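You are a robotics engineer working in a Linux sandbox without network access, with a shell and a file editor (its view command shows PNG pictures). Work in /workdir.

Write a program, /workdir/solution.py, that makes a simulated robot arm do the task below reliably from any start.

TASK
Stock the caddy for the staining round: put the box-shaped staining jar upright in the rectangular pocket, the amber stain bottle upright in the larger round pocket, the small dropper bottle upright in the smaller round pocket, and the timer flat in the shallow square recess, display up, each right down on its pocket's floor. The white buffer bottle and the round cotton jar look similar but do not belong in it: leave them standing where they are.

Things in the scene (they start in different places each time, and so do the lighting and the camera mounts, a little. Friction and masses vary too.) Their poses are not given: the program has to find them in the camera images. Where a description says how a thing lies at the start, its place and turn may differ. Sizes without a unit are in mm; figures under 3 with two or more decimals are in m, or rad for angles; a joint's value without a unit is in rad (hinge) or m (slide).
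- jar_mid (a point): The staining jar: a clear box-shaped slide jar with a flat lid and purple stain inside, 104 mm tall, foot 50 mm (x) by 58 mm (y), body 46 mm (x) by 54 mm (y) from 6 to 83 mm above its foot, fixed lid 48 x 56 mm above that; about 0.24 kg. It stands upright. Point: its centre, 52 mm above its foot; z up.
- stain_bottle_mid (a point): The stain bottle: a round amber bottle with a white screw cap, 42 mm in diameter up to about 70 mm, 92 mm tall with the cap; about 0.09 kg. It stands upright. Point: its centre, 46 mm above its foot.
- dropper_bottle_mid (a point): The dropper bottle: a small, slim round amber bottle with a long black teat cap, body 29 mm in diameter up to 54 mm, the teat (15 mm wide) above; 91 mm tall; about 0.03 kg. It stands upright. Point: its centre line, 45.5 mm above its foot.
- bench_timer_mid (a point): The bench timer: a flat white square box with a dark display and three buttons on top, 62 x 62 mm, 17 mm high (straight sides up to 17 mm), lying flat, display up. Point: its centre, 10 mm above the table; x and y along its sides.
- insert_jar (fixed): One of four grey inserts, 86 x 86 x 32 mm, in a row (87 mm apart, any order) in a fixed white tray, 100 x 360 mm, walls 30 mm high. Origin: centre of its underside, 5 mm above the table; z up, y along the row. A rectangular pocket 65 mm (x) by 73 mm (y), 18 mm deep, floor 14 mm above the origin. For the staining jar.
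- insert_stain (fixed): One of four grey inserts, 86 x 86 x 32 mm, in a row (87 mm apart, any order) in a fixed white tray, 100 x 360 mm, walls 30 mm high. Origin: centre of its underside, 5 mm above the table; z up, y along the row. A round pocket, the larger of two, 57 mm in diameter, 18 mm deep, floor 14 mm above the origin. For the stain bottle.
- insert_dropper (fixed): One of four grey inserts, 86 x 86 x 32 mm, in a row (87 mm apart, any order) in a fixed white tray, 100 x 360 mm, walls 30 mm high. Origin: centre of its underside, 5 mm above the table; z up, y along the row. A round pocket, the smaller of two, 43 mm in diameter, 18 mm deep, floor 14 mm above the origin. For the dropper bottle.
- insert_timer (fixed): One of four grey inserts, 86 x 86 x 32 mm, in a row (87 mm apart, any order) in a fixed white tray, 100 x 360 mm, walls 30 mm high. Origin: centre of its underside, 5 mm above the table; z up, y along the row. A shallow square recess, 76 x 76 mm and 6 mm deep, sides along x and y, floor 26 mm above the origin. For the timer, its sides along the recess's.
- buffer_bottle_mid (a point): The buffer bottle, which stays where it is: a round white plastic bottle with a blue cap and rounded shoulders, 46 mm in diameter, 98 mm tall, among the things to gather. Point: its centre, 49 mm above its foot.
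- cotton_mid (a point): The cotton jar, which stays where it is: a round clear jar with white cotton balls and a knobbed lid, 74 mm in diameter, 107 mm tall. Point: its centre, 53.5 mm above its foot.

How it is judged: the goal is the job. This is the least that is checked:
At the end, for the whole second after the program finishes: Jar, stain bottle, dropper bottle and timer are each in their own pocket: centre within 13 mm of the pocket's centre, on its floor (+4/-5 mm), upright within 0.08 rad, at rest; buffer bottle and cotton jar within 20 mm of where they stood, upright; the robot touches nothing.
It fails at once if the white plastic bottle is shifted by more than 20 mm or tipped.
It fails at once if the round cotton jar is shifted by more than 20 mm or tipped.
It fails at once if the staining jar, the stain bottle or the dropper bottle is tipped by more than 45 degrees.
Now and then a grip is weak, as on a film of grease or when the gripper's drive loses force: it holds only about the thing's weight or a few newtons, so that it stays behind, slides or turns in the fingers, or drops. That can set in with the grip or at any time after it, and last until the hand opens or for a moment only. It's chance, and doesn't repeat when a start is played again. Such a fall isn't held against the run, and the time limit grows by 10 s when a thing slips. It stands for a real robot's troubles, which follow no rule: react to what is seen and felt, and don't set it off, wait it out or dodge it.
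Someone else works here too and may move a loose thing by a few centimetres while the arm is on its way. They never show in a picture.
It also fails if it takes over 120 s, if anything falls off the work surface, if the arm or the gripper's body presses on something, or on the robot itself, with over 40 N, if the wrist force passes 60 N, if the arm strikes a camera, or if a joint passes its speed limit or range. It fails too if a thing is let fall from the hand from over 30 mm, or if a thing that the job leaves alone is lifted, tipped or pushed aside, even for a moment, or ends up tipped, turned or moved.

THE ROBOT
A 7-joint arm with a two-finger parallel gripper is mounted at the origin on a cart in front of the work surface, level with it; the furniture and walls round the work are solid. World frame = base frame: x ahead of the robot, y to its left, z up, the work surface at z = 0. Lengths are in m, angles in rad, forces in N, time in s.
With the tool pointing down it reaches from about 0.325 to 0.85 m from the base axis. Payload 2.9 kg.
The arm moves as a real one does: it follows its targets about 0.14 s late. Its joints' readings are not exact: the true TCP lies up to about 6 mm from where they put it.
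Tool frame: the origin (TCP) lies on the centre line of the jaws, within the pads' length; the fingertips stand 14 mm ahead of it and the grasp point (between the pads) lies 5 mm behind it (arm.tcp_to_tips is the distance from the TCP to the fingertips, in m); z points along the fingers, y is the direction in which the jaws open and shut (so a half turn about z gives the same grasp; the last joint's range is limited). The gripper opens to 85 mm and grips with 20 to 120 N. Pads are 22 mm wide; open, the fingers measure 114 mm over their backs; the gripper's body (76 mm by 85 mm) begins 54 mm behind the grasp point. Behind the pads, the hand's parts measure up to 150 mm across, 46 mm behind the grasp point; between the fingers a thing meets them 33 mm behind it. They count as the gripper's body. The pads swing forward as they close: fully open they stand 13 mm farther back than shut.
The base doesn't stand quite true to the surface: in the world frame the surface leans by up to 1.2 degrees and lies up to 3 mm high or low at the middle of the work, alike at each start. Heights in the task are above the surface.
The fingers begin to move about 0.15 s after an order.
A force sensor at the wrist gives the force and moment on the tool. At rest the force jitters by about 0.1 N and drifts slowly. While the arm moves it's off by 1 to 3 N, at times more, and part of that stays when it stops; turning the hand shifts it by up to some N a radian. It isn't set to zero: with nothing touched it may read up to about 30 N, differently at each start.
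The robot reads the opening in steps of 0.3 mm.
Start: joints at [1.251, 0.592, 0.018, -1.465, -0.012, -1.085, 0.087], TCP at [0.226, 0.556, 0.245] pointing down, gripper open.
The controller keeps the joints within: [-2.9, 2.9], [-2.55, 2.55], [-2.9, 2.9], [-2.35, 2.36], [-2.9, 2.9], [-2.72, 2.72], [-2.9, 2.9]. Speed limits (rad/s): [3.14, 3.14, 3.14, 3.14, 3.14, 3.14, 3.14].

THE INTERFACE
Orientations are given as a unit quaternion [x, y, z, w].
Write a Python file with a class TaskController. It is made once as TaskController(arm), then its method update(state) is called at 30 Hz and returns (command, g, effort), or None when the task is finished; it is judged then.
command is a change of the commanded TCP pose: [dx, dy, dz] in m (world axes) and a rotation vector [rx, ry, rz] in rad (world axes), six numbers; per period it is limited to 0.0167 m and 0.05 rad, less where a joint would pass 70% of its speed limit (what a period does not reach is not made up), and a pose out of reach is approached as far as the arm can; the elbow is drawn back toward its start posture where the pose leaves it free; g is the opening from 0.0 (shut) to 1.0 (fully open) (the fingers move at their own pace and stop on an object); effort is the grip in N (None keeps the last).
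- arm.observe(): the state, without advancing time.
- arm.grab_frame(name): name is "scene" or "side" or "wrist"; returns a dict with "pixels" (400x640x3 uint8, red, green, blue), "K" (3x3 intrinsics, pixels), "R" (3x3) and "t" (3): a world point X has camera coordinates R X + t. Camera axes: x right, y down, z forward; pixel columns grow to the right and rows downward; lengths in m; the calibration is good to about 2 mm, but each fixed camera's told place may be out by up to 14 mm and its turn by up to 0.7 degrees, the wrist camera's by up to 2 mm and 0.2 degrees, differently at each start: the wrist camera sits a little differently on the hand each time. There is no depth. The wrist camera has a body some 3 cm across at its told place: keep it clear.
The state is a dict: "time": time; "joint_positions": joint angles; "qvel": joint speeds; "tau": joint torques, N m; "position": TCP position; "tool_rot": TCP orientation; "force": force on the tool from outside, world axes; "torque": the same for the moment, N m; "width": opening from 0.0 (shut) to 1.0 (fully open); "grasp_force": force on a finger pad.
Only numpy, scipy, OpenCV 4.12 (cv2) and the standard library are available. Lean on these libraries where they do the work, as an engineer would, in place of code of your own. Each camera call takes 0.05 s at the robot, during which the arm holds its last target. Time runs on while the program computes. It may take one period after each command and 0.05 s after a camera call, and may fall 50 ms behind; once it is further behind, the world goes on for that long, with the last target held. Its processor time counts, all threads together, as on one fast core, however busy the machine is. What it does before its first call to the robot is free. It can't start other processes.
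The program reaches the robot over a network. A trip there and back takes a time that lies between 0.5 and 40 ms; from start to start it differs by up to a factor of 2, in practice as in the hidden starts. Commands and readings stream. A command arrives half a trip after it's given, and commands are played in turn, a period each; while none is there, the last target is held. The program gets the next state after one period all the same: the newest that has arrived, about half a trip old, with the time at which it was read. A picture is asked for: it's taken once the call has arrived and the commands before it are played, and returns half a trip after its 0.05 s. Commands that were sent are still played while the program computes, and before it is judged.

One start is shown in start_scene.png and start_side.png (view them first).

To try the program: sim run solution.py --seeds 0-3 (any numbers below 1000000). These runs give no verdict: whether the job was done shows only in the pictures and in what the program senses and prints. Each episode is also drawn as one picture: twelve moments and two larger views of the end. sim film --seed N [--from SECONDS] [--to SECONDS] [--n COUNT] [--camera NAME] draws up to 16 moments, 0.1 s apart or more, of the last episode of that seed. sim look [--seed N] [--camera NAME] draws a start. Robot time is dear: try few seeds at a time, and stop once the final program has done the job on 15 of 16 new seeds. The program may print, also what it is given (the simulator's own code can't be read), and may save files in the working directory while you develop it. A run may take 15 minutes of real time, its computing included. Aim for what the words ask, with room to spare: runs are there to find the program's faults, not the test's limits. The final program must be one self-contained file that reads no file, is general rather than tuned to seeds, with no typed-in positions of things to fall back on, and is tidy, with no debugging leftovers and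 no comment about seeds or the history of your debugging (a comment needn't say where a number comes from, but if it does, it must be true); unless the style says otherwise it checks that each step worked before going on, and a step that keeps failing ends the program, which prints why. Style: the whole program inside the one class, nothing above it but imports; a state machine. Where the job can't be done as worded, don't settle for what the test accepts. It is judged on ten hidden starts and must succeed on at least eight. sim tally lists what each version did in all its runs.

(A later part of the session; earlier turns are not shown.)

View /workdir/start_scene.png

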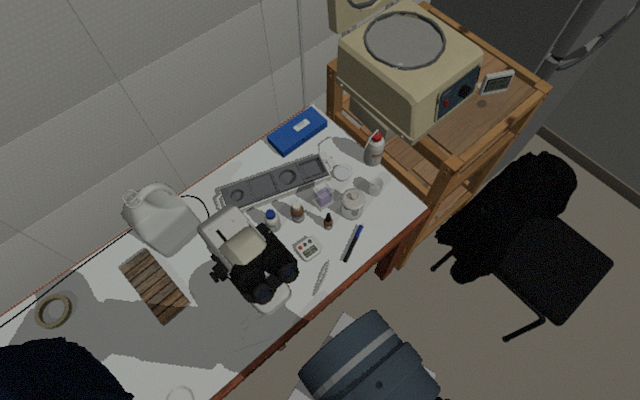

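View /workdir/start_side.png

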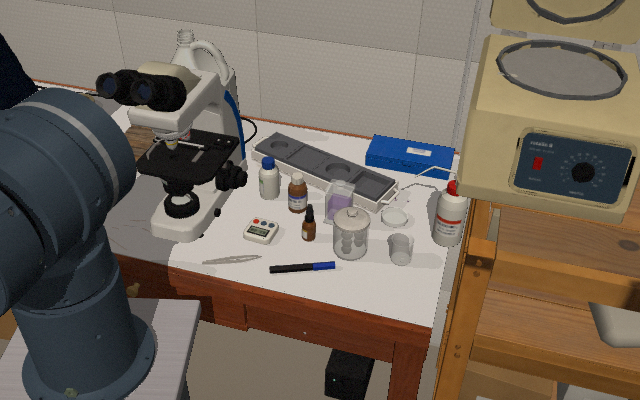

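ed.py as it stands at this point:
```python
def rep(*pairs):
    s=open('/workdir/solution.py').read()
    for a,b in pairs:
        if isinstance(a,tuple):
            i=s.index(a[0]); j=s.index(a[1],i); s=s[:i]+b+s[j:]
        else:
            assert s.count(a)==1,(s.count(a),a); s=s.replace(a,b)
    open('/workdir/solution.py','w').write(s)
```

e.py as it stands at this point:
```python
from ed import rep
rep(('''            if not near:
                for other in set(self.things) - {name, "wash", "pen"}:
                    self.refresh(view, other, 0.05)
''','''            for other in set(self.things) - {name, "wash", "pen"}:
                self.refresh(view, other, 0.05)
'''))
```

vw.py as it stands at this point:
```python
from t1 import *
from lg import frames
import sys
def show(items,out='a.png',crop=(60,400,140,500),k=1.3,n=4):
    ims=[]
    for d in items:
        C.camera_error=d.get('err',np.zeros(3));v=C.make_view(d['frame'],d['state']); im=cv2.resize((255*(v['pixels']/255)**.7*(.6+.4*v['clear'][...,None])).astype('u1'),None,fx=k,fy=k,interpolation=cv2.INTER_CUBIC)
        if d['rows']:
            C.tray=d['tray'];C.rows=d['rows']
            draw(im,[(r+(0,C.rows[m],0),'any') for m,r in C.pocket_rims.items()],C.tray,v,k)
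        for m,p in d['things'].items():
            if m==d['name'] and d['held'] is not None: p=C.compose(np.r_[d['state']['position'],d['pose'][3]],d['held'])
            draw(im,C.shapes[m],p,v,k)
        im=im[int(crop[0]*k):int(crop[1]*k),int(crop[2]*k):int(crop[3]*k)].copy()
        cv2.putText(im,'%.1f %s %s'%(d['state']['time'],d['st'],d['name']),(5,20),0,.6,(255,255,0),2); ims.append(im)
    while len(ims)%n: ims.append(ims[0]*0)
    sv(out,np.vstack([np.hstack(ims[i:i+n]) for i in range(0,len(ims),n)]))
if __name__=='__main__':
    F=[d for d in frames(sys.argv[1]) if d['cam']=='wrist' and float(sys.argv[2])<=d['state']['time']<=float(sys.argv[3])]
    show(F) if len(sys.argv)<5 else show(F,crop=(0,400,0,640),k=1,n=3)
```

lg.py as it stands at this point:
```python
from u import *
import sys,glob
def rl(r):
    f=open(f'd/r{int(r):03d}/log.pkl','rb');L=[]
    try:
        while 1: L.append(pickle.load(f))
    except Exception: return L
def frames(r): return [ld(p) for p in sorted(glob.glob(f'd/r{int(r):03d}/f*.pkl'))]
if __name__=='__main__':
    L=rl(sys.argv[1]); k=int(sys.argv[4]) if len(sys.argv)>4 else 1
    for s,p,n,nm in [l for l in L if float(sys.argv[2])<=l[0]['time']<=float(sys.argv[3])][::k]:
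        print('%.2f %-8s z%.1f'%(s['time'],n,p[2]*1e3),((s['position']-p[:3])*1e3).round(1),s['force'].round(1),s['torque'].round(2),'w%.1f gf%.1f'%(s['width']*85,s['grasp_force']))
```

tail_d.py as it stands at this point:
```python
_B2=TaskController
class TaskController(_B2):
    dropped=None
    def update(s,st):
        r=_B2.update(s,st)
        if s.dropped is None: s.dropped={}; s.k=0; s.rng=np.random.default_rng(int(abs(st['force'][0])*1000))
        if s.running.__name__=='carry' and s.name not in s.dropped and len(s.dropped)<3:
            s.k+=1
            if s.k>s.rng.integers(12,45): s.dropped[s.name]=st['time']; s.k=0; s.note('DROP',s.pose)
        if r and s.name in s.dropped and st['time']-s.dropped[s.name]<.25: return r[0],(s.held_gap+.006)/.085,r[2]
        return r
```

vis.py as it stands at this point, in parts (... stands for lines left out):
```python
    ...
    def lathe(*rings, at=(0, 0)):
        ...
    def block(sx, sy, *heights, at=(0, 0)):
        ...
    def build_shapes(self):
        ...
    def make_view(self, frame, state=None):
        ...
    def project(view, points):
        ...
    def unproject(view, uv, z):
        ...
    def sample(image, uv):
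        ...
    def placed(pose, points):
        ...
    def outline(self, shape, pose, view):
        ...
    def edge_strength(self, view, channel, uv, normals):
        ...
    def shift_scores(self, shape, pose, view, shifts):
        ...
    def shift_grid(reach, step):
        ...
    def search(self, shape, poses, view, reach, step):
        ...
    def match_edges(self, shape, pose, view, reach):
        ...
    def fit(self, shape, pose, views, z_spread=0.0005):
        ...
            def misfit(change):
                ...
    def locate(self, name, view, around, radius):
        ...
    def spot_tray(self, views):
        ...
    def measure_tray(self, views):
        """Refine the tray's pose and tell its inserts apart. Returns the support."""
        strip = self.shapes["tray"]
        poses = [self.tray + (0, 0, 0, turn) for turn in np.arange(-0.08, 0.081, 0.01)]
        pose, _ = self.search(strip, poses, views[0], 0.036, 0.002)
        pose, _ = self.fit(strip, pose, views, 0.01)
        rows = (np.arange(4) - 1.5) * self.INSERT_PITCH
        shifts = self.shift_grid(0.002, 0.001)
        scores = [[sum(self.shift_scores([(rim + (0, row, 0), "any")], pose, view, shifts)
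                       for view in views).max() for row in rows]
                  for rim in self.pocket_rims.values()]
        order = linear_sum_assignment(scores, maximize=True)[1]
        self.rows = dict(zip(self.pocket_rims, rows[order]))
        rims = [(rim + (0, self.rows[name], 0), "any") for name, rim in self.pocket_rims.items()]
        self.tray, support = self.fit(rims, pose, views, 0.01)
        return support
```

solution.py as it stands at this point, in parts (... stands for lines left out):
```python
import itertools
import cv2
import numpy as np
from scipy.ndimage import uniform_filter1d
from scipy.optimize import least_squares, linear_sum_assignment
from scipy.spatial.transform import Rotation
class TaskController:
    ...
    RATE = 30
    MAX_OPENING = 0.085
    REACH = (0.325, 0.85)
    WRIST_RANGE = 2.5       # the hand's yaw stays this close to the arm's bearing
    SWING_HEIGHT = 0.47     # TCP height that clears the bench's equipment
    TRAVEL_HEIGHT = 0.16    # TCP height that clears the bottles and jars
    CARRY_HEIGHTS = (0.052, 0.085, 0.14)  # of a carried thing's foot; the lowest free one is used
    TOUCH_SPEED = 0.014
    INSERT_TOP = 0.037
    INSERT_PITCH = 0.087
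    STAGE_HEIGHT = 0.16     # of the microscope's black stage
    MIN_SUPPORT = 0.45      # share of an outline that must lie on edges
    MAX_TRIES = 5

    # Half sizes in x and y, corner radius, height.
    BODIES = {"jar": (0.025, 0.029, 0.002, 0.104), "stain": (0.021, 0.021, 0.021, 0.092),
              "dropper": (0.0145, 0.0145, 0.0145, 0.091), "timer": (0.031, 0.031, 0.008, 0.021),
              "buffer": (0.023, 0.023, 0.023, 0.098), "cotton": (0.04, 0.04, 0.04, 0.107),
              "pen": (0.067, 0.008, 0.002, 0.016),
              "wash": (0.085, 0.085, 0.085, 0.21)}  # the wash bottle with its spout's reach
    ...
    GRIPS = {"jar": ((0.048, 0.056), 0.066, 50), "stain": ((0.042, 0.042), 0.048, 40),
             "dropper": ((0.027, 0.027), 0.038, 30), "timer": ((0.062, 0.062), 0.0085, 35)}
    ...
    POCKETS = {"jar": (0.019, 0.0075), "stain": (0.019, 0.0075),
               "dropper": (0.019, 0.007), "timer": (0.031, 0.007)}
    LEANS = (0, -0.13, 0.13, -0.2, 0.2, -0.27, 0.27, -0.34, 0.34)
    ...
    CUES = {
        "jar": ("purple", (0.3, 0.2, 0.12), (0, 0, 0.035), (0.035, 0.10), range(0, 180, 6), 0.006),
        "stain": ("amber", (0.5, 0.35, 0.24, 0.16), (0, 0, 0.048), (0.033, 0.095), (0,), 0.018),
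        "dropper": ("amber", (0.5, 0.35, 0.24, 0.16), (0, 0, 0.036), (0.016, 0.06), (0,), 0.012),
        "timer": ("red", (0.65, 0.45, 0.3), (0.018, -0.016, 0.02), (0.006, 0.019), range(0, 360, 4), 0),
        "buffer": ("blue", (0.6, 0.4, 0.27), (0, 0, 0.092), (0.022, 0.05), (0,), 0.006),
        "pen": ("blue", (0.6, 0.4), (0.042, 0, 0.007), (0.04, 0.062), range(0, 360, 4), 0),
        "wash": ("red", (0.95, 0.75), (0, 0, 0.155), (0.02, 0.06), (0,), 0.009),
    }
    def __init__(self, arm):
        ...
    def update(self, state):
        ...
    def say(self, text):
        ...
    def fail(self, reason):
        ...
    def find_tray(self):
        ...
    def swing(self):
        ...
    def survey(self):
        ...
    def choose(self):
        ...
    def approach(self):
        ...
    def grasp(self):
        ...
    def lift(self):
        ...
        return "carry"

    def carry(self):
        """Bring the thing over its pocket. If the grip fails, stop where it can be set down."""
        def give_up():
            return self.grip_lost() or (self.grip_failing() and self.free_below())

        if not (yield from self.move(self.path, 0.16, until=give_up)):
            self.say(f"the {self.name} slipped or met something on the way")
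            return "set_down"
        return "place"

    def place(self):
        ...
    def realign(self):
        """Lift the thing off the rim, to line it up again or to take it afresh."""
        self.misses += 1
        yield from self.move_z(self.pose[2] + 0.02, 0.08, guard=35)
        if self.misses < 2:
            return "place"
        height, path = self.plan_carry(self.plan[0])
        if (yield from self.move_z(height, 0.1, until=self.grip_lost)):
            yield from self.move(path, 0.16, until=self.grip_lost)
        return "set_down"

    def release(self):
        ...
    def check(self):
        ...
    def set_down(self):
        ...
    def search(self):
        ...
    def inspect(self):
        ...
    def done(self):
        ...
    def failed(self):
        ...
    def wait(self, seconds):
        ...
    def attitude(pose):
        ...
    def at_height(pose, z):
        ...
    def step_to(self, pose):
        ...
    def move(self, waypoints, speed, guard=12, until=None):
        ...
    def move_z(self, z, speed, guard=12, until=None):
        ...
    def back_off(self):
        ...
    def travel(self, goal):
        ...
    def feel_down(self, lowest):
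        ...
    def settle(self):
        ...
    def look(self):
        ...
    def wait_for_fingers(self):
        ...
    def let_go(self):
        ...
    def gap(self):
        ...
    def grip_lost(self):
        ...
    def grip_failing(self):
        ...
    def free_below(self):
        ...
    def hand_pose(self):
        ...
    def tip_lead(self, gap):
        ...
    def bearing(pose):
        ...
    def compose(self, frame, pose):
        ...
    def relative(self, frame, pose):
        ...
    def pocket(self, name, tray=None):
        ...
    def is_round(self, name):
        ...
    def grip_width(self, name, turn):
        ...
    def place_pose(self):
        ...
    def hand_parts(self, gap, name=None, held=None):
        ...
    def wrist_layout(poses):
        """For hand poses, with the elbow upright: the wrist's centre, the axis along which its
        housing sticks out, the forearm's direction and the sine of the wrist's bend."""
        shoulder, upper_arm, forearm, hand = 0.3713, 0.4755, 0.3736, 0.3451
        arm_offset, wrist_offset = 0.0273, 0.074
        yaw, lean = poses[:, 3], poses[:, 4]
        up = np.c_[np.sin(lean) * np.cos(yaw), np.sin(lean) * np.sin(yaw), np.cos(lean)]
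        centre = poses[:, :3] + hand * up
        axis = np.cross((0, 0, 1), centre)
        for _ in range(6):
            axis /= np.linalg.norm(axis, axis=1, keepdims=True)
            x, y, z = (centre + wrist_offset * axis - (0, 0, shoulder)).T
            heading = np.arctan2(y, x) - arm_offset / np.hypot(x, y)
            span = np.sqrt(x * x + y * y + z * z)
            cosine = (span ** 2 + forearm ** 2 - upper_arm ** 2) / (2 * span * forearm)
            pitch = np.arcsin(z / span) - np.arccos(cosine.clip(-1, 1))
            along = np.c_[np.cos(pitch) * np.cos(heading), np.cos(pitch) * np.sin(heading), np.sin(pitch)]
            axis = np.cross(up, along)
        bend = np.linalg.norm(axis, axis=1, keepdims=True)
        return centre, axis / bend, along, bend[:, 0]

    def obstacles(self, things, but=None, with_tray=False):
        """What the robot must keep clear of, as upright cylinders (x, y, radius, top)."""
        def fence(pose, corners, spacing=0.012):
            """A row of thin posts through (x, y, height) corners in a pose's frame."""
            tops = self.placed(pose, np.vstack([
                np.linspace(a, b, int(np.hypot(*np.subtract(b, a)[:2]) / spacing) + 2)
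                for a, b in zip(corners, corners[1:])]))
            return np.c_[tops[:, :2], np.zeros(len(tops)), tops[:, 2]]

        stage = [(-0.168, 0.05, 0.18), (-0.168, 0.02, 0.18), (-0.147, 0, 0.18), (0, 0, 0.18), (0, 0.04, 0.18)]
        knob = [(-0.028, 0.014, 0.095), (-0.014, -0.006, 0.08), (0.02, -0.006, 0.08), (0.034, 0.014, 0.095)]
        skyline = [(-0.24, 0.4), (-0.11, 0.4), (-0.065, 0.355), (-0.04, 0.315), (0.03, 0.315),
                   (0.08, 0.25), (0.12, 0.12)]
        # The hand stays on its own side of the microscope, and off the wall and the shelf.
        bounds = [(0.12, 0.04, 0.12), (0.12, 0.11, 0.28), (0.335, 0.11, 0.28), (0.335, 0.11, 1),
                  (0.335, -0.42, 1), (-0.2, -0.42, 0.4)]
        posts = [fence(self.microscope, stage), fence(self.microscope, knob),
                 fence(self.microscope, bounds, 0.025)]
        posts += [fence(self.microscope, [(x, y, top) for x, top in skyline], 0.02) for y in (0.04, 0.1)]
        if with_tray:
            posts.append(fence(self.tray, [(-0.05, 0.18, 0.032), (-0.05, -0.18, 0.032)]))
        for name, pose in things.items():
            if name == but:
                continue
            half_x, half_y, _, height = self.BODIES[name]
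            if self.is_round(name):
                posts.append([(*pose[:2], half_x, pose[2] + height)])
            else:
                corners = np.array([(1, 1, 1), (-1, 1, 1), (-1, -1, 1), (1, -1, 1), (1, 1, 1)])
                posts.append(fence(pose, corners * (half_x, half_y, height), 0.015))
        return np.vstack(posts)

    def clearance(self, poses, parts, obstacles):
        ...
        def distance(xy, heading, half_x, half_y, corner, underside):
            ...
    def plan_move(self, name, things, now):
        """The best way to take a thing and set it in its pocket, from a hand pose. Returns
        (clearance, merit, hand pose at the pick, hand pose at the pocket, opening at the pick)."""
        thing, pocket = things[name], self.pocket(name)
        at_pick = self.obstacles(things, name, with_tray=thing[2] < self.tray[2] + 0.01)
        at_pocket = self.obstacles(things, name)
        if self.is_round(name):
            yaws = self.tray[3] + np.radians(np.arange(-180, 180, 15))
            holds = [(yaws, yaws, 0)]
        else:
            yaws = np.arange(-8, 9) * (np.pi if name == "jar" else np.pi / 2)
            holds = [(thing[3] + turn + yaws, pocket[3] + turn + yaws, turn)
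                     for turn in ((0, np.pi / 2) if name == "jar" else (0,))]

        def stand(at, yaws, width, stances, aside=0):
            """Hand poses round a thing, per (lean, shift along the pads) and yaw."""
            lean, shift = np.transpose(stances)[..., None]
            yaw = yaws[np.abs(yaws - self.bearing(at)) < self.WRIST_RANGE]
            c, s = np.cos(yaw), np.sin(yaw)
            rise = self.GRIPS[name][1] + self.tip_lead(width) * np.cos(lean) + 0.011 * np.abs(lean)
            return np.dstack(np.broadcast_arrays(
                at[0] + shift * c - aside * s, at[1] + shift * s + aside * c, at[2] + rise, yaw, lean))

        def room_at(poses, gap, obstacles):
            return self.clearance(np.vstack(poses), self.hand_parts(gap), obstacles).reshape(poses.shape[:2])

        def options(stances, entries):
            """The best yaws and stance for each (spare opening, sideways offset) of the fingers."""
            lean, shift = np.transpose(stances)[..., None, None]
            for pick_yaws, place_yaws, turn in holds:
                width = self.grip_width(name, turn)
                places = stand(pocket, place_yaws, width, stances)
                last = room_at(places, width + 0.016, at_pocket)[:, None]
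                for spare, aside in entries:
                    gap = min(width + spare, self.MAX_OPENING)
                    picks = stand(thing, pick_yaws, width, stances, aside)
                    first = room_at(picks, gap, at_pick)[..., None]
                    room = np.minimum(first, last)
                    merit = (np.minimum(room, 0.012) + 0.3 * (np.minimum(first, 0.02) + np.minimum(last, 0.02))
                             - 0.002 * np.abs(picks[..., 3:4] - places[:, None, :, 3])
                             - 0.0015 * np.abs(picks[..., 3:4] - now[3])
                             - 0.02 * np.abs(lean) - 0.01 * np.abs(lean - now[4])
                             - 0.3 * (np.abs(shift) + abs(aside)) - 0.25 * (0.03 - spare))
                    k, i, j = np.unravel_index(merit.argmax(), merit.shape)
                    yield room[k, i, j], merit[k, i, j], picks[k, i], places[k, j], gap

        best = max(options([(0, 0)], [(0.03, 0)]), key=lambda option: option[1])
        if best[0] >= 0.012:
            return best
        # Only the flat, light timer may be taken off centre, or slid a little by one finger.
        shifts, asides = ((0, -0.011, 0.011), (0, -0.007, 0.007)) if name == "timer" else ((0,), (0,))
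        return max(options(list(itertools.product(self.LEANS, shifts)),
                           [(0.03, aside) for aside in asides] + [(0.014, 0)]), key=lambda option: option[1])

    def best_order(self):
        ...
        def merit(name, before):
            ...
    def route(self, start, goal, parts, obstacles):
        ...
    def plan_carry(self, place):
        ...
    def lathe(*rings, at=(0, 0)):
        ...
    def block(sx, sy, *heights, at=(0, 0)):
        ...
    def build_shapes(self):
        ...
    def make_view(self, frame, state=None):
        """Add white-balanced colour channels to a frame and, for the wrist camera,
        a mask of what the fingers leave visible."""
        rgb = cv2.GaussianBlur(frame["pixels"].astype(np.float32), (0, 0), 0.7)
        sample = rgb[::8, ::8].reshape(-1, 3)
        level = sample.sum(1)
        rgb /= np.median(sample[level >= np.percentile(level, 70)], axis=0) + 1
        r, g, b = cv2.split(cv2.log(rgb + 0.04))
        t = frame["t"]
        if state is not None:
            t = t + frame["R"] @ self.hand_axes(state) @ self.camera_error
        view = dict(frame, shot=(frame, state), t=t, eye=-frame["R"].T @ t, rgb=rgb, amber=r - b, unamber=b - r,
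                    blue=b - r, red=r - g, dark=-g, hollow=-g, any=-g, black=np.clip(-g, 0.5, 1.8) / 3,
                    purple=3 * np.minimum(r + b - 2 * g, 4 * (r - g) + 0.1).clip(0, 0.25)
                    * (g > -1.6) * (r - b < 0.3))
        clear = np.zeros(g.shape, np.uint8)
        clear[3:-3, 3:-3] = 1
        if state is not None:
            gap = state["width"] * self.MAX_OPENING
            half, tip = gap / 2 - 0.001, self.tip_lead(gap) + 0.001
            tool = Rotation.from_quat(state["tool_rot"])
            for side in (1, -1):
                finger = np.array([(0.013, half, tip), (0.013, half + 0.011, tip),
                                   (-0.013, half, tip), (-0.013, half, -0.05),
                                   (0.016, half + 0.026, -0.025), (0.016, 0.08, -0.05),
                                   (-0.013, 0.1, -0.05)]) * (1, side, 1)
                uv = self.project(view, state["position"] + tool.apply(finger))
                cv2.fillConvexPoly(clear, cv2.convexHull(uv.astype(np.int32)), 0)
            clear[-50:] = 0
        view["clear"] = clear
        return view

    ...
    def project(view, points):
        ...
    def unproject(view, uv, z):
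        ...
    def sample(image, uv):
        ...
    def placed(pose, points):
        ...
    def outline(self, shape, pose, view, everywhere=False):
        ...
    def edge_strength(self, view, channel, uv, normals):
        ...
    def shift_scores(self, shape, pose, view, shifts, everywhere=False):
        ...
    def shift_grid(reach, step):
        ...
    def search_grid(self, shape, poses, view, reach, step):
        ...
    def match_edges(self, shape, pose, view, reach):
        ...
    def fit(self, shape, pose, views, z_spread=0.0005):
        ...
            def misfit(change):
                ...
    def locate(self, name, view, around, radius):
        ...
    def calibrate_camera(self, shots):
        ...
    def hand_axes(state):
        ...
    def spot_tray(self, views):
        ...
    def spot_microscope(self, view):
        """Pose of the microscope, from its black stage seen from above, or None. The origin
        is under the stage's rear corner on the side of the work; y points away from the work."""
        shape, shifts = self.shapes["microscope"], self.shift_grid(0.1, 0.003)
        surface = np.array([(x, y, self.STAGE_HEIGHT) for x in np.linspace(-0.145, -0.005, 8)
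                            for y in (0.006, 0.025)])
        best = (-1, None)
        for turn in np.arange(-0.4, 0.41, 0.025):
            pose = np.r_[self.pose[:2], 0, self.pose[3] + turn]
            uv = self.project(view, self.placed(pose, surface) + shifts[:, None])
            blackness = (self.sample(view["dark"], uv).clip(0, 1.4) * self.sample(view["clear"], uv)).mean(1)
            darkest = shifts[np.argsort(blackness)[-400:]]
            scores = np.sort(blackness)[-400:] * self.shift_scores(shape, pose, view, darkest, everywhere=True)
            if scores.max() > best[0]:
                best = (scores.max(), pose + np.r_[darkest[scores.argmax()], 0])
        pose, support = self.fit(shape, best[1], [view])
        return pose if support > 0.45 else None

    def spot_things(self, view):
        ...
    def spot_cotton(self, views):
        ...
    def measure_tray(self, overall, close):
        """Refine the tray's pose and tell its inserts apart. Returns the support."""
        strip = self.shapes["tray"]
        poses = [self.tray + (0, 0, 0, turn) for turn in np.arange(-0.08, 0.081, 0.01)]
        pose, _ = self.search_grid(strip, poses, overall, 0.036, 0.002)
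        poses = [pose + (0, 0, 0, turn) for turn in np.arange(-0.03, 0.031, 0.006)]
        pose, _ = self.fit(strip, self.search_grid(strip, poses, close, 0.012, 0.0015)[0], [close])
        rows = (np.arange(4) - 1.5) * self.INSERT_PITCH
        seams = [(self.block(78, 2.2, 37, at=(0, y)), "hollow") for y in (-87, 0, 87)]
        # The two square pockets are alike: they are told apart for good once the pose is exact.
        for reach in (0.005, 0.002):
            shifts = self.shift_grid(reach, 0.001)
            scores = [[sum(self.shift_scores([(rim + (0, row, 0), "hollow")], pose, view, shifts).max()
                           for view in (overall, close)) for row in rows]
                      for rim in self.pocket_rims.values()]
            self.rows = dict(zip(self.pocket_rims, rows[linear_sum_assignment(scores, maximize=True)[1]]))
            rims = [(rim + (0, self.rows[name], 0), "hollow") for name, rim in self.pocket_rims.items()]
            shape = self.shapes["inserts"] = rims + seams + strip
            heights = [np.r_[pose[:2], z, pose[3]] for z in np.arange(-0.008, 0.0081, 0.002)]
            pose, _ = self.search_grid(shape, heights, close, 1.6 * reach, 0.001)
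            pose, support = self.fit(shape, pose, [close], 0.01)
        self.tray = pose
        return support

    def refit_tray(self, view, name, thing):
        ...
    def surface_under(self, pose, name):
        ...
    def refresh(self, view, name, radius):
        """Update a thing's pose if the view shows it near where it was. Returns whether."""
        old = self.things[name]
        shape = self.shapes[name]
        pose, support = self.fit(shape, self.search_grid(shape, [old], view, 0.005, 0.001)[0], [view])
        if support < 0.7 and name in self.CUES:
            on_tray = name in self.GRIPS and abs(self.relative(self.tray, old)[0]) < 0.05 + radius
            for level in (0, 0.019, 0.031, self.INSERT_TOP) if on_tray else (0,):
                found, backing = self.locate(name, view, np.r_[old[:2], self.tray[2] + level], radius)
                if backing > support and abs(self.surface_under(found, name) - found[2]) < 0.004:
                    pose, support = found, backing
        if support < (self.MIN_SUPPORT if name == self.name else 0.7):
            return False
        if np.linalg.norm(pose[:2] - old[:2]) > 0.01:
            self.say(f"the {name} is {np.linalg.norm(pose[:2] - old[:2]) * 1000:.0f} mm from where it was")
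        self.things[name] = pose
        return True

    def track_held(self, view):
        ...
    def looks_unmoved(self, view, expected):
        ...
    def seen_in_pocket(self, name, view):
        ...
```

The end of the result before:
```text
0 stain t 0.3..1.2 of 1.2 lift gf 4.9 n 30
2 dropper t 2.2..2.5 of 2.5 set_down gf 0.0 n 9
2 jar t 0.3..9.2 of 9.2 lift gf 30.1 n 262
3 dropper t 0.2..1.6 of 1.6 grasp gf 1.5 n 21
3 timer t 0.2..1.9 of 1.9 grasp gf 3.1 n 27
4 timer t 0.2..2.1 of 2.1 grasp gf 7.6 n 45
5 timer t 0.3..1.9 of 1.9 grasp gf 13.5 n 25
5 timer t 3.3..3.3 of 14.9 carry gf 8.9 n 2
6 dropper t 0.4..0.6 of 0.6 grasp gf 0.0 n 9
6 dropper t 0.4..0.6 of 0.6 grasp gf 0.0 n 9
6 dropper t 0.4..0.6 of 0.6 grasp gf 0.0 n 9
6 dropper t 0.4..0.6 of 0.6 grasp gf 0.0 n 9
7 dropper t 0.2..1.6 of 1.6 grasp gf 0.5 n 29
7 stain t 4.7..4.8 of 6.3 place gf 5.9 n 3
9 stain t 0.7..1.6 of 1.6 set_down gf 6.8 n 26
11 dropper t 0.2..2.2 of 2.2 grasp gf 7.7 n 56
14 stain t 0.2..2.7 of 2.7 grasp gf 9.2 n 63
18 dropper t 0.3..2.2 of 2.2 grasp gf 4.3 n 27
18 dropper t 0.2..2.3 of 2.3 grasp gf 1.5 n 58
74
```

```bash
cd /workdir && cat > e.py <<'E'
from ed import rep
rep(('self.move(self.path, 0.16, until=give_up)','self.move(self.path, self.CARRY_SPEED, until=give_up)'),
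('self.move(path, 0.16, until','self.move(path, self.CARRY_SPEED, until'),
('    TOUCH_SPEED = 0.014\n','    CARRY_SPEED = 0.12\n    TOUCH_SPEED = 0.014\n'))
E
python3 e.py; sed -i 's/s.rng.integers(12,45)/1/' tail_d.py; cat solution.py tail.py tail_d.py > dev_d.py
cat > tail_m.py <<'E'
_B2=TaskController
class TaskController(_B2):
    def refit_tray(s,v,n,t):
        r=_B2.refit_tray(s,v,n,t)
        if s.running.__name__=='place' and s.tries[n]==1 and len(s.todo)>2: return s.compose(r,np.array([-.012,0,0,0]))
        return r
E
cat solution.py tail.py tail_m.py > dev_m.py; sim run dev_d.py --seeds 108; sim run dev_m.py --seeds 24
```

```text
seed 108: ran (53.33 s, 4.72 s of it while the program computed)
  peaks (forces smoothed over 0.04 s; joint_speed as a share of its limit): {'wrist_N': 15.83, 'joint_speed': 0.36}; upsets: ['jar was moved 27 mm at 9.7 s']
  printed:
    /workdir/d/r033
      20.5 s  the jar slipped or met something on the way
      23.1 s  the jar is 19 mm from where it was
      35.9 s  the jar is in its pocket
      45.8 s  the dropper slipped or met something on the way
      51.7 s  giving up: the dropper is not found standing upright
seed 108 drawn, picture: /workdir/pics/film_64_108.png
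1 run
seed 24: ran (121.37 s, 7.72 s of it while the program computed)
  peaks (forces smoothed over 0.04 s; joint_speed as a share of its limit): {'wrist_N': 29.69, 'joint_speed': 0.35}; upsets: ['jar was moved 35 mm at 9.8 s']
  printed:
    /workdir/d/r034
      28.4 s  the timer is not seen in its pocket
      40.0 s  the timer is in its pocket
      52.5 s  the jar came down on its pocket's rim
      55.0 s  the jar came down on its pocket's rim
      68.1 s  the grip on the dropper gave way while lifting
      73.9 s  the grip on the dropper gave way while lifting
      87.2 s  the dropper is in its pocket
     101.4 s  the jar is in its pocket
     117.3 s  the stain is in its pocket
     119.4 s  done: all four things are seen in their pockets
seed 24 drawn, picture: /workdir/pics/film_65_24.png
1 run
```

```bash
cd /workdir && python3 vw.py 33 44 53 x; tail -12 d/r033/txt; python3 lg.py 33 45 46.5 3
```

View /workdir/a.png

```text
 45.82 set_down dropper [ 0.488 -0.278  0.101 -1.653  0.   ] gap 0.0297 gf 0.0
 46.22   held None [0. 0. 0. 0.] sup 0.00
 46.48   felt 56.9 mm above lowest
 46.95 search dropper [ 0.489 -0.279  0.104 -1.653  0.   ] gap 0.0159 gf 0.0
 48.48   inpocket dropper False [-120.274   -5.624] tray [-1.825  0.372] sup 0.00
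 48.48   refresh dropper False [0. 0. 0. 0.] sup 0.00
 50.50   inpocket dropper False [-120.69    -4.914] tray [-1.422 -0.065] sup 0.00
 50.50   refresh dropper False [0. 0. 0. 0.] sup 0.00
 51.74   inpocket dropper False [-118.62    -5.459] tray [-3.506  0.762] sup 0.00
 51.74   refresh dropper False [0. 0. 0. 0.] sup 0.00
 51.74 SAY giving up: the dropper is not found standing upright
 51.74 failed dropper [ 0.386 -0.316  0.36  -0.566  0.   ] gap 0.0849 gf 0.0
45.02 lift     z95.4 [ -2.    0.8 -15.8] [ 5.2  2.8 -7.1] [ 0.02 -0.12 -0.04] w26.1 gf29.5
45.12 lift     z99.8 [ -2.6   1.1 -11.2] [ 4.2  3.1 -5.9] [ 0.03 -0.13 -0.04] w26.1 gf29.5
45.22 lift     z101.0 [-3.3  1.3 -5.1] [ 4.7  4.  -6.5] [ 0.03 -0.13 -0.03] w26.1 gf29.5
45.32 lift     z101.0 [-2.2  0.7 -0.9] [ 4.8  3.7 -5.7] [ 0.02 -0.14 -0.04] w26.1 gf29.5
45.42 lift     z101.0 [-1.2  0.1  0.1] [ 5.2  2.9 -6.5] [-0.   -0.12 -0.04] w26.1 gf29.5
45.52 carry    z101.0 [-0.9  1.1 -0.3] [ 5.2  3.4 -6.2] [ 0.04 -0.14 -0.04] w26.1 gf29.5
45.68 carry    z101.0 [-3.8  2.  -0.4] [ 4.7  3.3 -6.5] [ 0.02 -0.12 -0.04] w26.1 gf29.5
45.78 carry    z101.0 [-7.8  4.4  0.3] [ 4.6  3.2 -6.7] [ 0.03 -0.11 -0.03] w26.1 gf29.5
45.88 set_down z101.0 [-3.1  2.   3.6] [ 5.2  4.2 -5.9] [ 0.05 -0.09 -0.04] w32.4 gf0.0
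45.98 set_down z101.0 [ 2.7 -1.   5.5] [ 5.8  3.2 -5. ] [-0.   -0.18 -0.04] w32.4 gf0.0
46.08 set_down z101.0 [ 1.4 -1.1  3.1] [ 5.   3.3 -6.4] [ 0.03 -0.07 -0.04] w28.8 gf0.0
46.18 set_down z101.0 [ 1.4 -0.5  1.5] [ 5.1  3.2 -6.5] [ 0.04 -0.12 -0.03] w14.3 gf0.0
46.35 set_down z103.1 [ 0.1 -0.1 -1. ] [ 5.   3.4 -6. ] [ 0.03 -0.12 -0.04] w0.0 gf0.0
46.45 set_down z103.1 [ 0.1 -0.1 -1.2] [ 5.3  3.  -6.4] [ 0.01 -0.15 -0.04] w0.0 gf0.0
```

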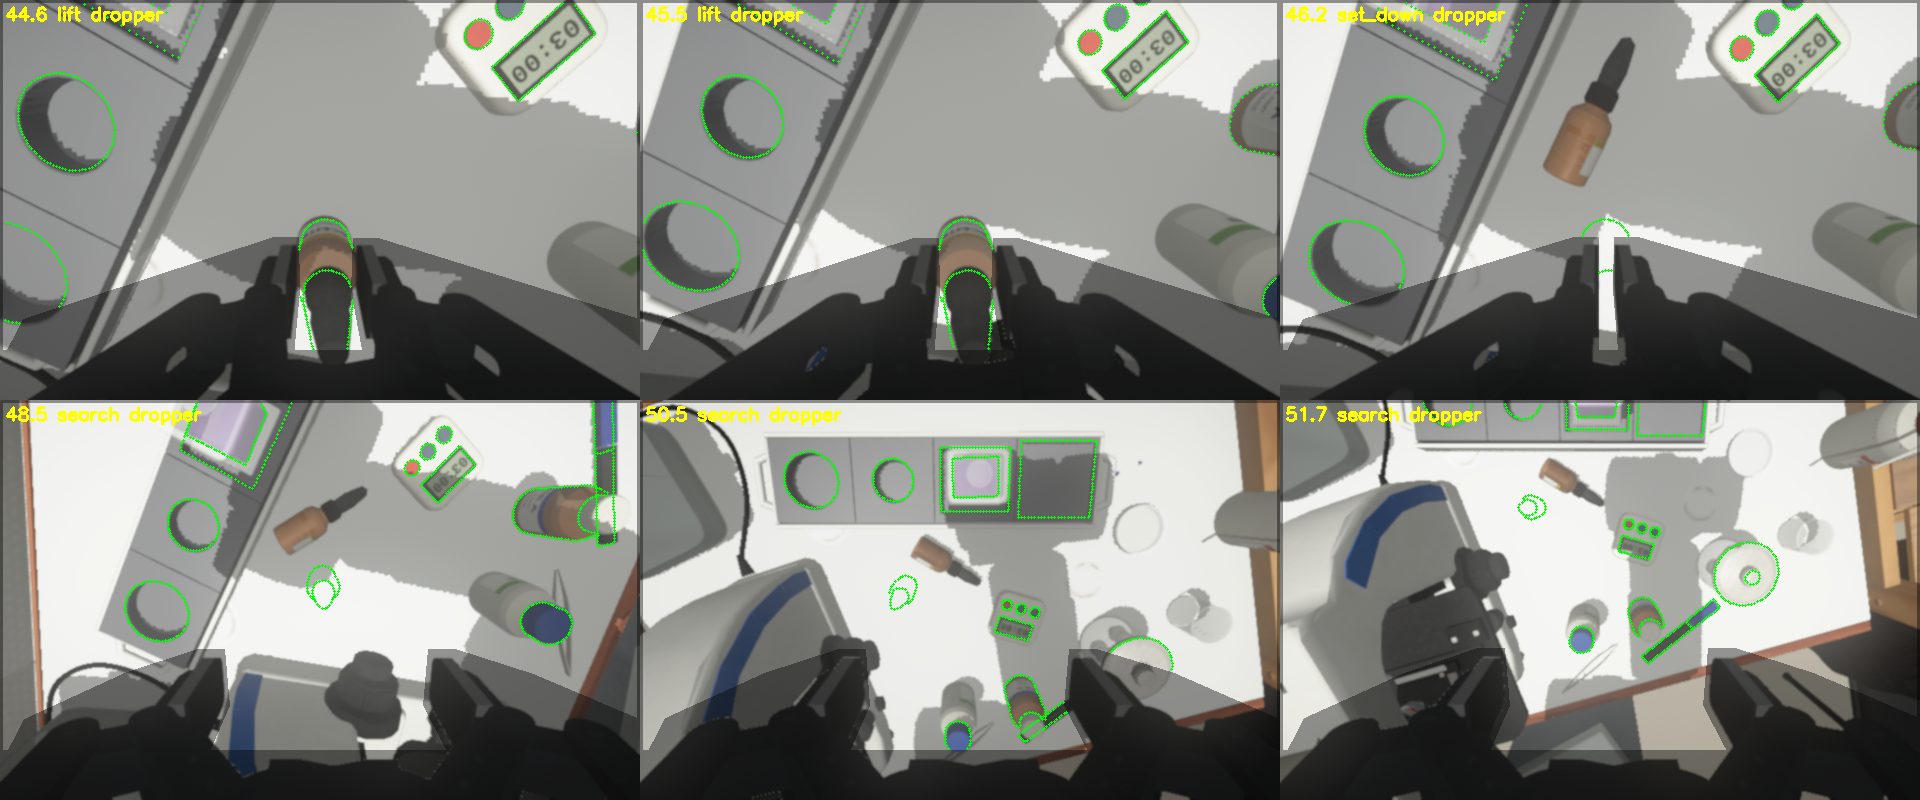

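```bash
cd /workdir && awk 'length>105{print FILENAME":"NR": "length}' solution.py; python3 -m pyflakes solution.py 2>&1 | head; grep -n "open(\|print(\|seed" solution.py; for a in $(grep -o "def [a-z_]*" solution.py | cut -c5-) $(grep -o "^    [A-Z_]* =" solution.py | tr -d ' ='); do c=$(grep -c "\b$a\b" solution.py); [ $c -lt 2 ] && echo unused $a; done; sed -n 1,105p solution.py
```

```text
solution.py:592: 106
solution.py:606: 110
solution.py:607: 108
solution.py:684: 109
solution.py:698: 111
solution.py:712: 109
solution.py:829: 112
solution.py:1057: 109
solution.py:1059: 111
solution.py:1103: 106
solution.py:1148: 107
109:        print(f"{self.state['time']:6.1f} s  {text}")
unused __init__
unused update
import itertools

import cv2
import numpy as np
from scipy.ndimage import uniform_filter1d
from scipy.optimize import least_squares, linear_sum_assignment
from scipy.spatial.transform import Rotation


class TaskController:
    """Stocks the staining caddy: jar, stain bottle, dropper bottle and timer.

    A state machine. Each state is a generator that yields one command per period and
    returns the name of the next state:

        find_tray > swing > survey > choose > approach > grasp > lift > carry > place
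        > release > check > choose ... > inspect > done

    A step that goes wrong leads to realign, set_down or search, which try it again; one that
    keeps going wrong leads to failed.

    A thing's pose is (x, y, z, yaw) of the centre of its foot. The hand's is (x, y, z, yaw,
    lean) of the TCP: the hand points down, its x axis is toward the wrist camera, and it may
    lean that way or back, about the jaws' axis, to keep the wrist off the microscope. Things
    are found by fitting their outlines to colour edges in the wrist camera's pictures.
    """

    RATE = 30
    MAX_OPENING = 0.085
    REACH = (0.325, 0.85)
    WRIST_RANGE = 2.5       # the hand's yaw stays this close to the arm's bearing
    SWING_HEIGHT = 0.47     # TCP height that clears the bench's equipment
    TRAVEL_HEIGHT = 0.16    # TCP height that clears the bottles and jars
    CARRY_HEIGHTS = (0.052, 0.085, 0.14)  # of a carried thing's foot; the lowest free one is used
    CARRY_SPEED = 0.12
    TOUCH_SPEED = 0.014
    INSERT_TOP = 0.037
    INSERT_PITCH = 0.087
    STAGE_HEIGHT = 0.16     # of the microscope's black stage
    MIN_SUPPORT = 0.45      # share of an outline that must lie on edges
    MAX_TRIES = 5

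    # Half sizes in x and y, corner radius, height.
    BODIES = {"jar": (0.025, 0.029, 0.002, 0.104), "stain": (0.021, 0.021, 0.021, 0.092),
              "dropper": (0.0145, 0.0145, 0.0145, 0.091), "timer": (0.031, 0.031, 0.008, 0.021),
              "buffer": (0.023, 0.023, 0.023, 0.098), "cotton": (0.04, 0.04, 0.04, 0.107),
              "pen": (0.067, 0.008, 0.002, 0.016),
              "wash": (0.085, 0.085, 0.085, 0.21)}  # the wash bottle with its spout's reach
    # Width gripped along the thing's x and y, fingertips' height over its foot, grip force.
    GRIPS = {"jar": ((0.048, 0.056), 0.066, 50), "stain": ((0.042, 0.042), 0.048, 40),
             "dropper": ((0.027, 0.027), 0.038, 30), "timer": ((0.062, 0.062), 0.0085, 35)}
    # Height of the pocket's floor above the table, play around the thing in it.
    POCKETS = {"jar": (0.019, 0.0075), "stain": (0.019, 0.0075),
               "dropper": (0.019, 0.007), "timer": (0.031, 0.007)}
    LEANS = (0, -0.13, 0.13, -0.2, 0.2, -0.27, 0.27, -0.34, 0.34)
    # The patch of colour that gives a thing away: channel, thresholds (glare washes colours
    # out), its centre on the thing, its range of diameters, yaws (degrees) and shift to try.
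    CUES = {
        "jar": ("purple", (0.3, 0.2, 0.12), (0, 0, 0.035), (0.035, 0.10), range(0, 180, 6), 0.006),
        "stain": ("amber", (0.5, 0.35, 0.24, 0.16), (0, 0, 0.048), (0.033, 0.095), (0,), 0.018),
        "dropper": ("amber", (0.5, 0.35, 0.24, 0.16), (0, 0, 0.036), (0.016, 0.06), (0,), 0.012),
        "timer": ("red", (0.65, 0.45, 0.3), (0.018, -0.016, 0.02), (0.006, 0.019), range(0, 360, 4), 0),
        "buffer": ("blue", (0.6, 0.4, 0.27), (0, 0, 0.092), (0.022, 0.05), (0,), 0.006),
        "pen": ("blue", (0.6, 0.4), (0.042, 0, 0.007), (0.04, 0.062), range(0, 360, 4), 0),
        "wash": ("red", (0.95, 0.75), (0, 0, 0.155), (0.02, 0.06), (0,), 0.009),
    }

    def __init__(self, arm):
        self.arm = arm
        self.build_shapes()
        self.state = None           # the robot's latest readings
        self.pose = None            # the commanded hand pose
        self.opening = self.MAX_OPENING
        self.effort = 30
        self.camera_error = np.zeros(3)
        self.tray = None
        self.rows = {}              # each pocket's place along the tray
        self.microscope = None
        self.first_view = None      # the view from over the microscope
        self.middle = None          # of the things as they first stood
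        self.things = {}
        self.todo = set(self.GRIPS)
        self.tries = dict.fromkeys([*self.GRIPS, "survey", "inspect"], 0)
        self.name = None            # the thing being moved
        self.plan = None            # the hand's poses at the pick and the pocket, and its opening
        self.goal = None            # its pose in its pocket
        self.held = None            # its pose in the hand
        self.held_gap = None
        self.held_view = None       # the picture taken as the fingers had closed
        self.path = None            # its way to the pocket
        self.misses = 0             # times it has come down on the pocket's rim
        self.reason = None
        self.running = self.find_tray()

    def update(self, state):
        self.state = state
        if self.pose is None:
            ahead = Rotation.from_quat(state["tool_rot"]).apply((1, 0, 0))
            self.pose = np.r_[state["position"], np.arctan2(ahead[1], ahead[0]), 0]
        while True:
            try:
                return next(self.running), self.opening / self.MAX_OPENING, self.effort
            except StopIteration as end:
                if end.value is None:
                    return None
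```

```bash
cd /workdir && cat > e.py <<'E'
from ed import rep
rep(('''            along = np.c_[np.cos(pitch) * np.cos(heading), np.cos(pitch) * np.sin(heading), np.sin(pitch)]
''','''            level = np.cos(pitch)
            along = np.c_[level * np.cos(heading), level * np.sin(heading), np.sin(pitch)]
'''),
('''(-0.147, 0, 0.18), (0, 0, 0.18), (0, 0.04, 0.18)]''','''(-0.147, 0, 0.18),
                 (0, 0, 0.18), (0, 0.04, 0.18)]'''),
('''(-0.014, -0.006, 0.08), (0.02, -0.006, 0.08), (0.034''','''(-0.014, -0.006, 0.08),
                (0.02, -0.006, 0.08), (0.034'''),
('''            return self.clearance(np.vstack(poses), self.hand_parts(gap), obstacles).reshape(poses.shape[:2])
''','''            room = self.clearance(np.vstack(poses), self.hand_parts(gap), obstacles)
            return room.reshape(poses.shape[:2])
'''),
('''(np.minimum(room, 0.012) + 0.3 * (''','''(np.minimum(room, 0.012)
                             + 0.3 * ('''),
('''        return max(options(list(itertools.product(self.LEANS, shifts)),
                           [(0.03, aside) for aside in asides] + [(0.014, 0)]), key=lambda option: option[1])
''','''        stances = list(itertools.product(self.LEANS, shifts))
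        entries = [(0.03, aside) for aside in asides] + [(0.014, 0)]
        return max(options(stances, entries), key=lambda option: option[1])
'''),
('''t=t, eye=-frame["R"].T @ t, rgb=rgb, amber=r - b, unamber=b - r,
                    blue=b - r, red=r - g, dark=-g, hollow=-g, any=-g, black=''','''t=t, eye=-frame["R"].T @ t, rgb=rgb,
                    amber=r - b, unamber=b - r, blue=b - r, red=r - g,
                    dark=-g, hollow=-g, any=-g, black='''),
('''            blackness = (self.sample(view["dark"], uv).clip(0, 1.4) * self.sample(view["clear"], uv)).mean(1)
''','''            dark = self.sample(view["dark"], uv).clip(0, 1.4)
            blackness = (dark * self.sample(view["clear"], uv)).mean(1)
'''),
('''            scores = np.sort(blackness)[-400:] * self.shift_scores(shape, pose, view, darkest, everywhere=True)
''','''            edges = self.shift_scores(shape, pose, view, darkest, everywhere=True)
            scores = np.sort(blackness)[-400:] * edges
'''),
('''            self.rows = dict(zip(self.pocket_rims, rows[linear_sum_assignment(scores, maximize=True)[1]]))
''','''            order = linear_sum_assignment(scores, maximize=True)[1]
            self.rows = dict(zip(self.pocket_rims, rows[order]))
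'''),
('''        if np.linalg.norm(pose[:2] - old[:2]) > 0.01:
            self.say(f"the {name} is {np.linalg.norm(pose[:2] - old[:2]) * 1000:.0f} mm from where it was")
''','''        moved = np.linalg.norm(pose[:2] - old[:2])
        if moved > 0.01:
            self.say(f"the {name} is {moved * 1000:.0f} mm from where it was")
'''),
('self.goal = None            # its pose in its pocket','self.goal = None            # the thing\'s pose in its pocket'),
('''    LEANS = (0,''','''    # Leans of the hand to try where an upright hand has too little room.
    LEANS = (0,'''),
)
E
python3 e.py; awk 'length>105' solution.py; cp solution.py v1.py; sim run solution.py --seeds 200-203
```

```text
seed 200: ran (81.32 s, 5.92 s of it while the program computed)
  peaks (forces smoothed over 0.04 s; joint_speed as a share of its limit): {'wrist_N': 28.01, 'joint_speed': 0.31}
  printed:
      30.3 s  the stain is in its pocket
      47.2 s  the dropper is in its pocket
      62.4 s  the jar is in its pocket
      77.4 s  the timer is in its pocket
      79.6 s  done: all four things are seen in their pockets
seed 201: ran (89.28 s, 4.26 s of it while the program computed)
  peaks (forces smoothed over 0.04 s; joint_speed as a share of its limit): {'wrist_N': 34.26, 'joint_speed': 0.38}
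  printed:
      30.0 s  the timer is in its pocket
      43.5 s  the stain is in its pocket
      51.0 s  the jar did not come up firmly in the fingers
      65.4 s  the jar is in its pocket
      70.8 s  the grip on the dropper gave way while lifting
      85.0 s  the dropper is in its pocket
      87.5 s  done: all four things are seen in their pockets
seed 202: ran (78.8 s, 4.92 s of it while the program computed)
  peaks (forces smoothed over 0.04 s; joint_speed as a share of its limit): {'wrist_N': 25.56, 'joint_speed': 0.36}
  printed:
      27.5 s  the dropper is in its pocket
      41.7 s  the jar is in its pocket
      56.7 s  the stain is in its pocket
      61.9 s  the grip on the timer gave way while lifting
      74.8 s  the timer is in its pocket
      77.0 s  done: all four things are seen in their pockets
seed 203: ran (76.66 s, 4.46 s of it while the program computed)
  peaks (forces smoothed over 0.04 s; joint_speed as a share of its limit): {'wrist_N': 27.3, 'joint_speed': 0.38}; upsets: ['jar was moved 23 mm at 14.7 s']
  printed:
      15.5 s  the jar is 23 mm from where it was
      28.6 s  the jar is in its pocket
      42.3 s  the stain is in its pocket
      57.0 s  the dropper is in its pocket
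      72.3 s  the timer is in its pocket
      74.9 s  done: all four things are seen in their pockets
seed 200 drawn, picture: /workdir/pics/film_69_200.png
seed 201 drawn, picture: /workdir/pics/film_69_201.png
seed 202 drawn, picture: /workdir/pics/film_69_202.png
seed 203 drawn, picture: /workdir/pics/film_69_203.png
4 run
```

View /workdir/pics/film_69_201.png

```bash
cd /workdir && sim run solution.py --seeds 204-207
```

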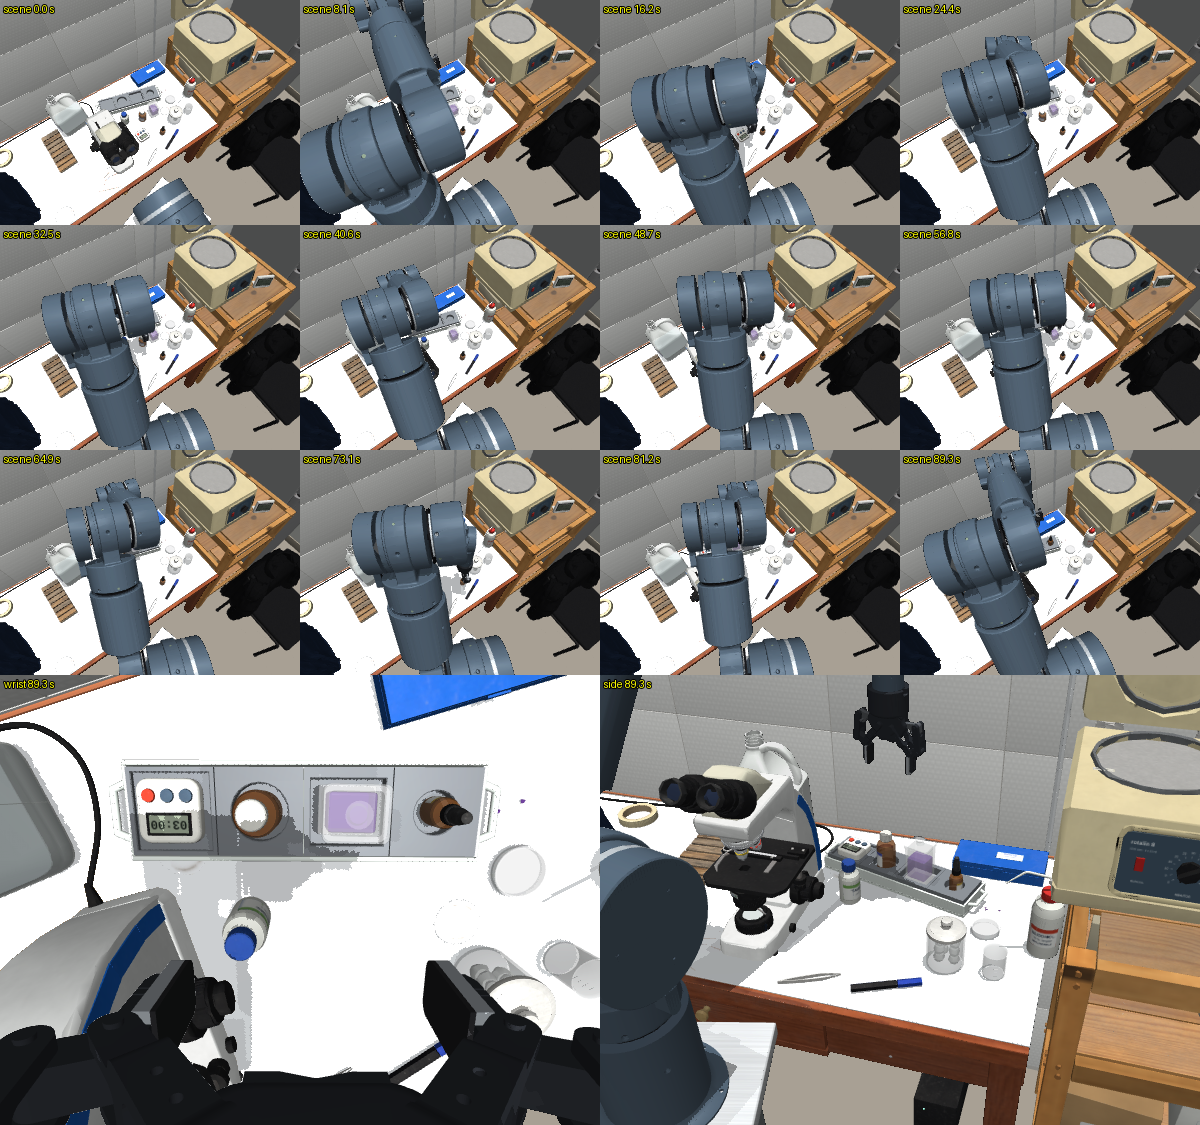

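```text
seed 204: ran (88.74 s, 6.66 s of it while the program computed)
  peaks (forces smoothed over 0.04 s; joint_speed as a share of its limit): {'wrist_N': 18.43, 'joint_speed': 0.45}
  printed:
      19.2 s  the grip on the dropper gave way while lifting
      25.4 s  the grip on the dropper gave way while lifting
      42.6 s  the dropper is in its pocket
      56.2 s  the jar is in its pocket
      69.1 s  the timer is in its pocket
      85.4 s  the stain is in its pocket
      87.0 s  done: all four things are seen in their pockets
seed 205: ran (83.03 s, 4.99 s of it while the program computed)
  peaks (forces smoothed over 0.04 s; joint_speed as a share of its limit): {'wrist_N': 24.09, 'joint_speed': 0.38}; upsets: ['jar was moved 21 mm at 14.6 s']
  printed:
      15.9 s  the jar is 20 mm from where it was
      29.7 s  the jar is in its pocket
      36.0 s  the grip on the stain gave way while lifting
      50.0 s  the stain is in its pocket
      65.3 s  the timer is in its pocket
      78.7 s  the dropper is in its pocket
      81.2 s  done: all four things are seen in their pockets
seed 206: ran (76.81 s, 4.61 s of it while the program computed)
  peaks (forces smoothed over 0.04 s; joint_speed as a share of its limit): {'wrist_N': 29.02, 'joint_speed': 0.35}; upsets: ['jar was moved 22 mm at 14.3 s']
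  printed:
      26.5 s  the dropper is in its pocket
      29.1 s  the jar is 22 mm from where it was
      42.9 s  the jar is in its pocket
      57.0 s  the stain is in its pocket
      72.5 s  the timer is in its pocket
      75.1 s  done: all four things are seen in their pockets
seed 207: ran (72.63 s, 4.88 s of it while the program computed)
  peaks (forces smoothed over 0.04 s; joint_speed as a share of its limit): {'wrist_N': 24.02, 'joint_speed': 0.36}; upsets: ['jar was moved 16 mm at 10.2 s']
  printed:
      28.3 s  the stain is in its pocket
      42.5 s  the jar is in its pocket
      54.8 s  the timer is in its pocket
      68.4 s  the dropper is in its pocket
      70.9 s  done: all four things are seen in their pockets
seed 204 drawn, picture: /workdir/pics/film_73_204.png
seed 205 drawn, picture: /workdir/pics/film_73_205.png
seed 206 drawn, picture: /workdir/pics/film_73_206.png
seed 207 drawn, picture: /workdir/pics/film_73_207.png
4 run
```

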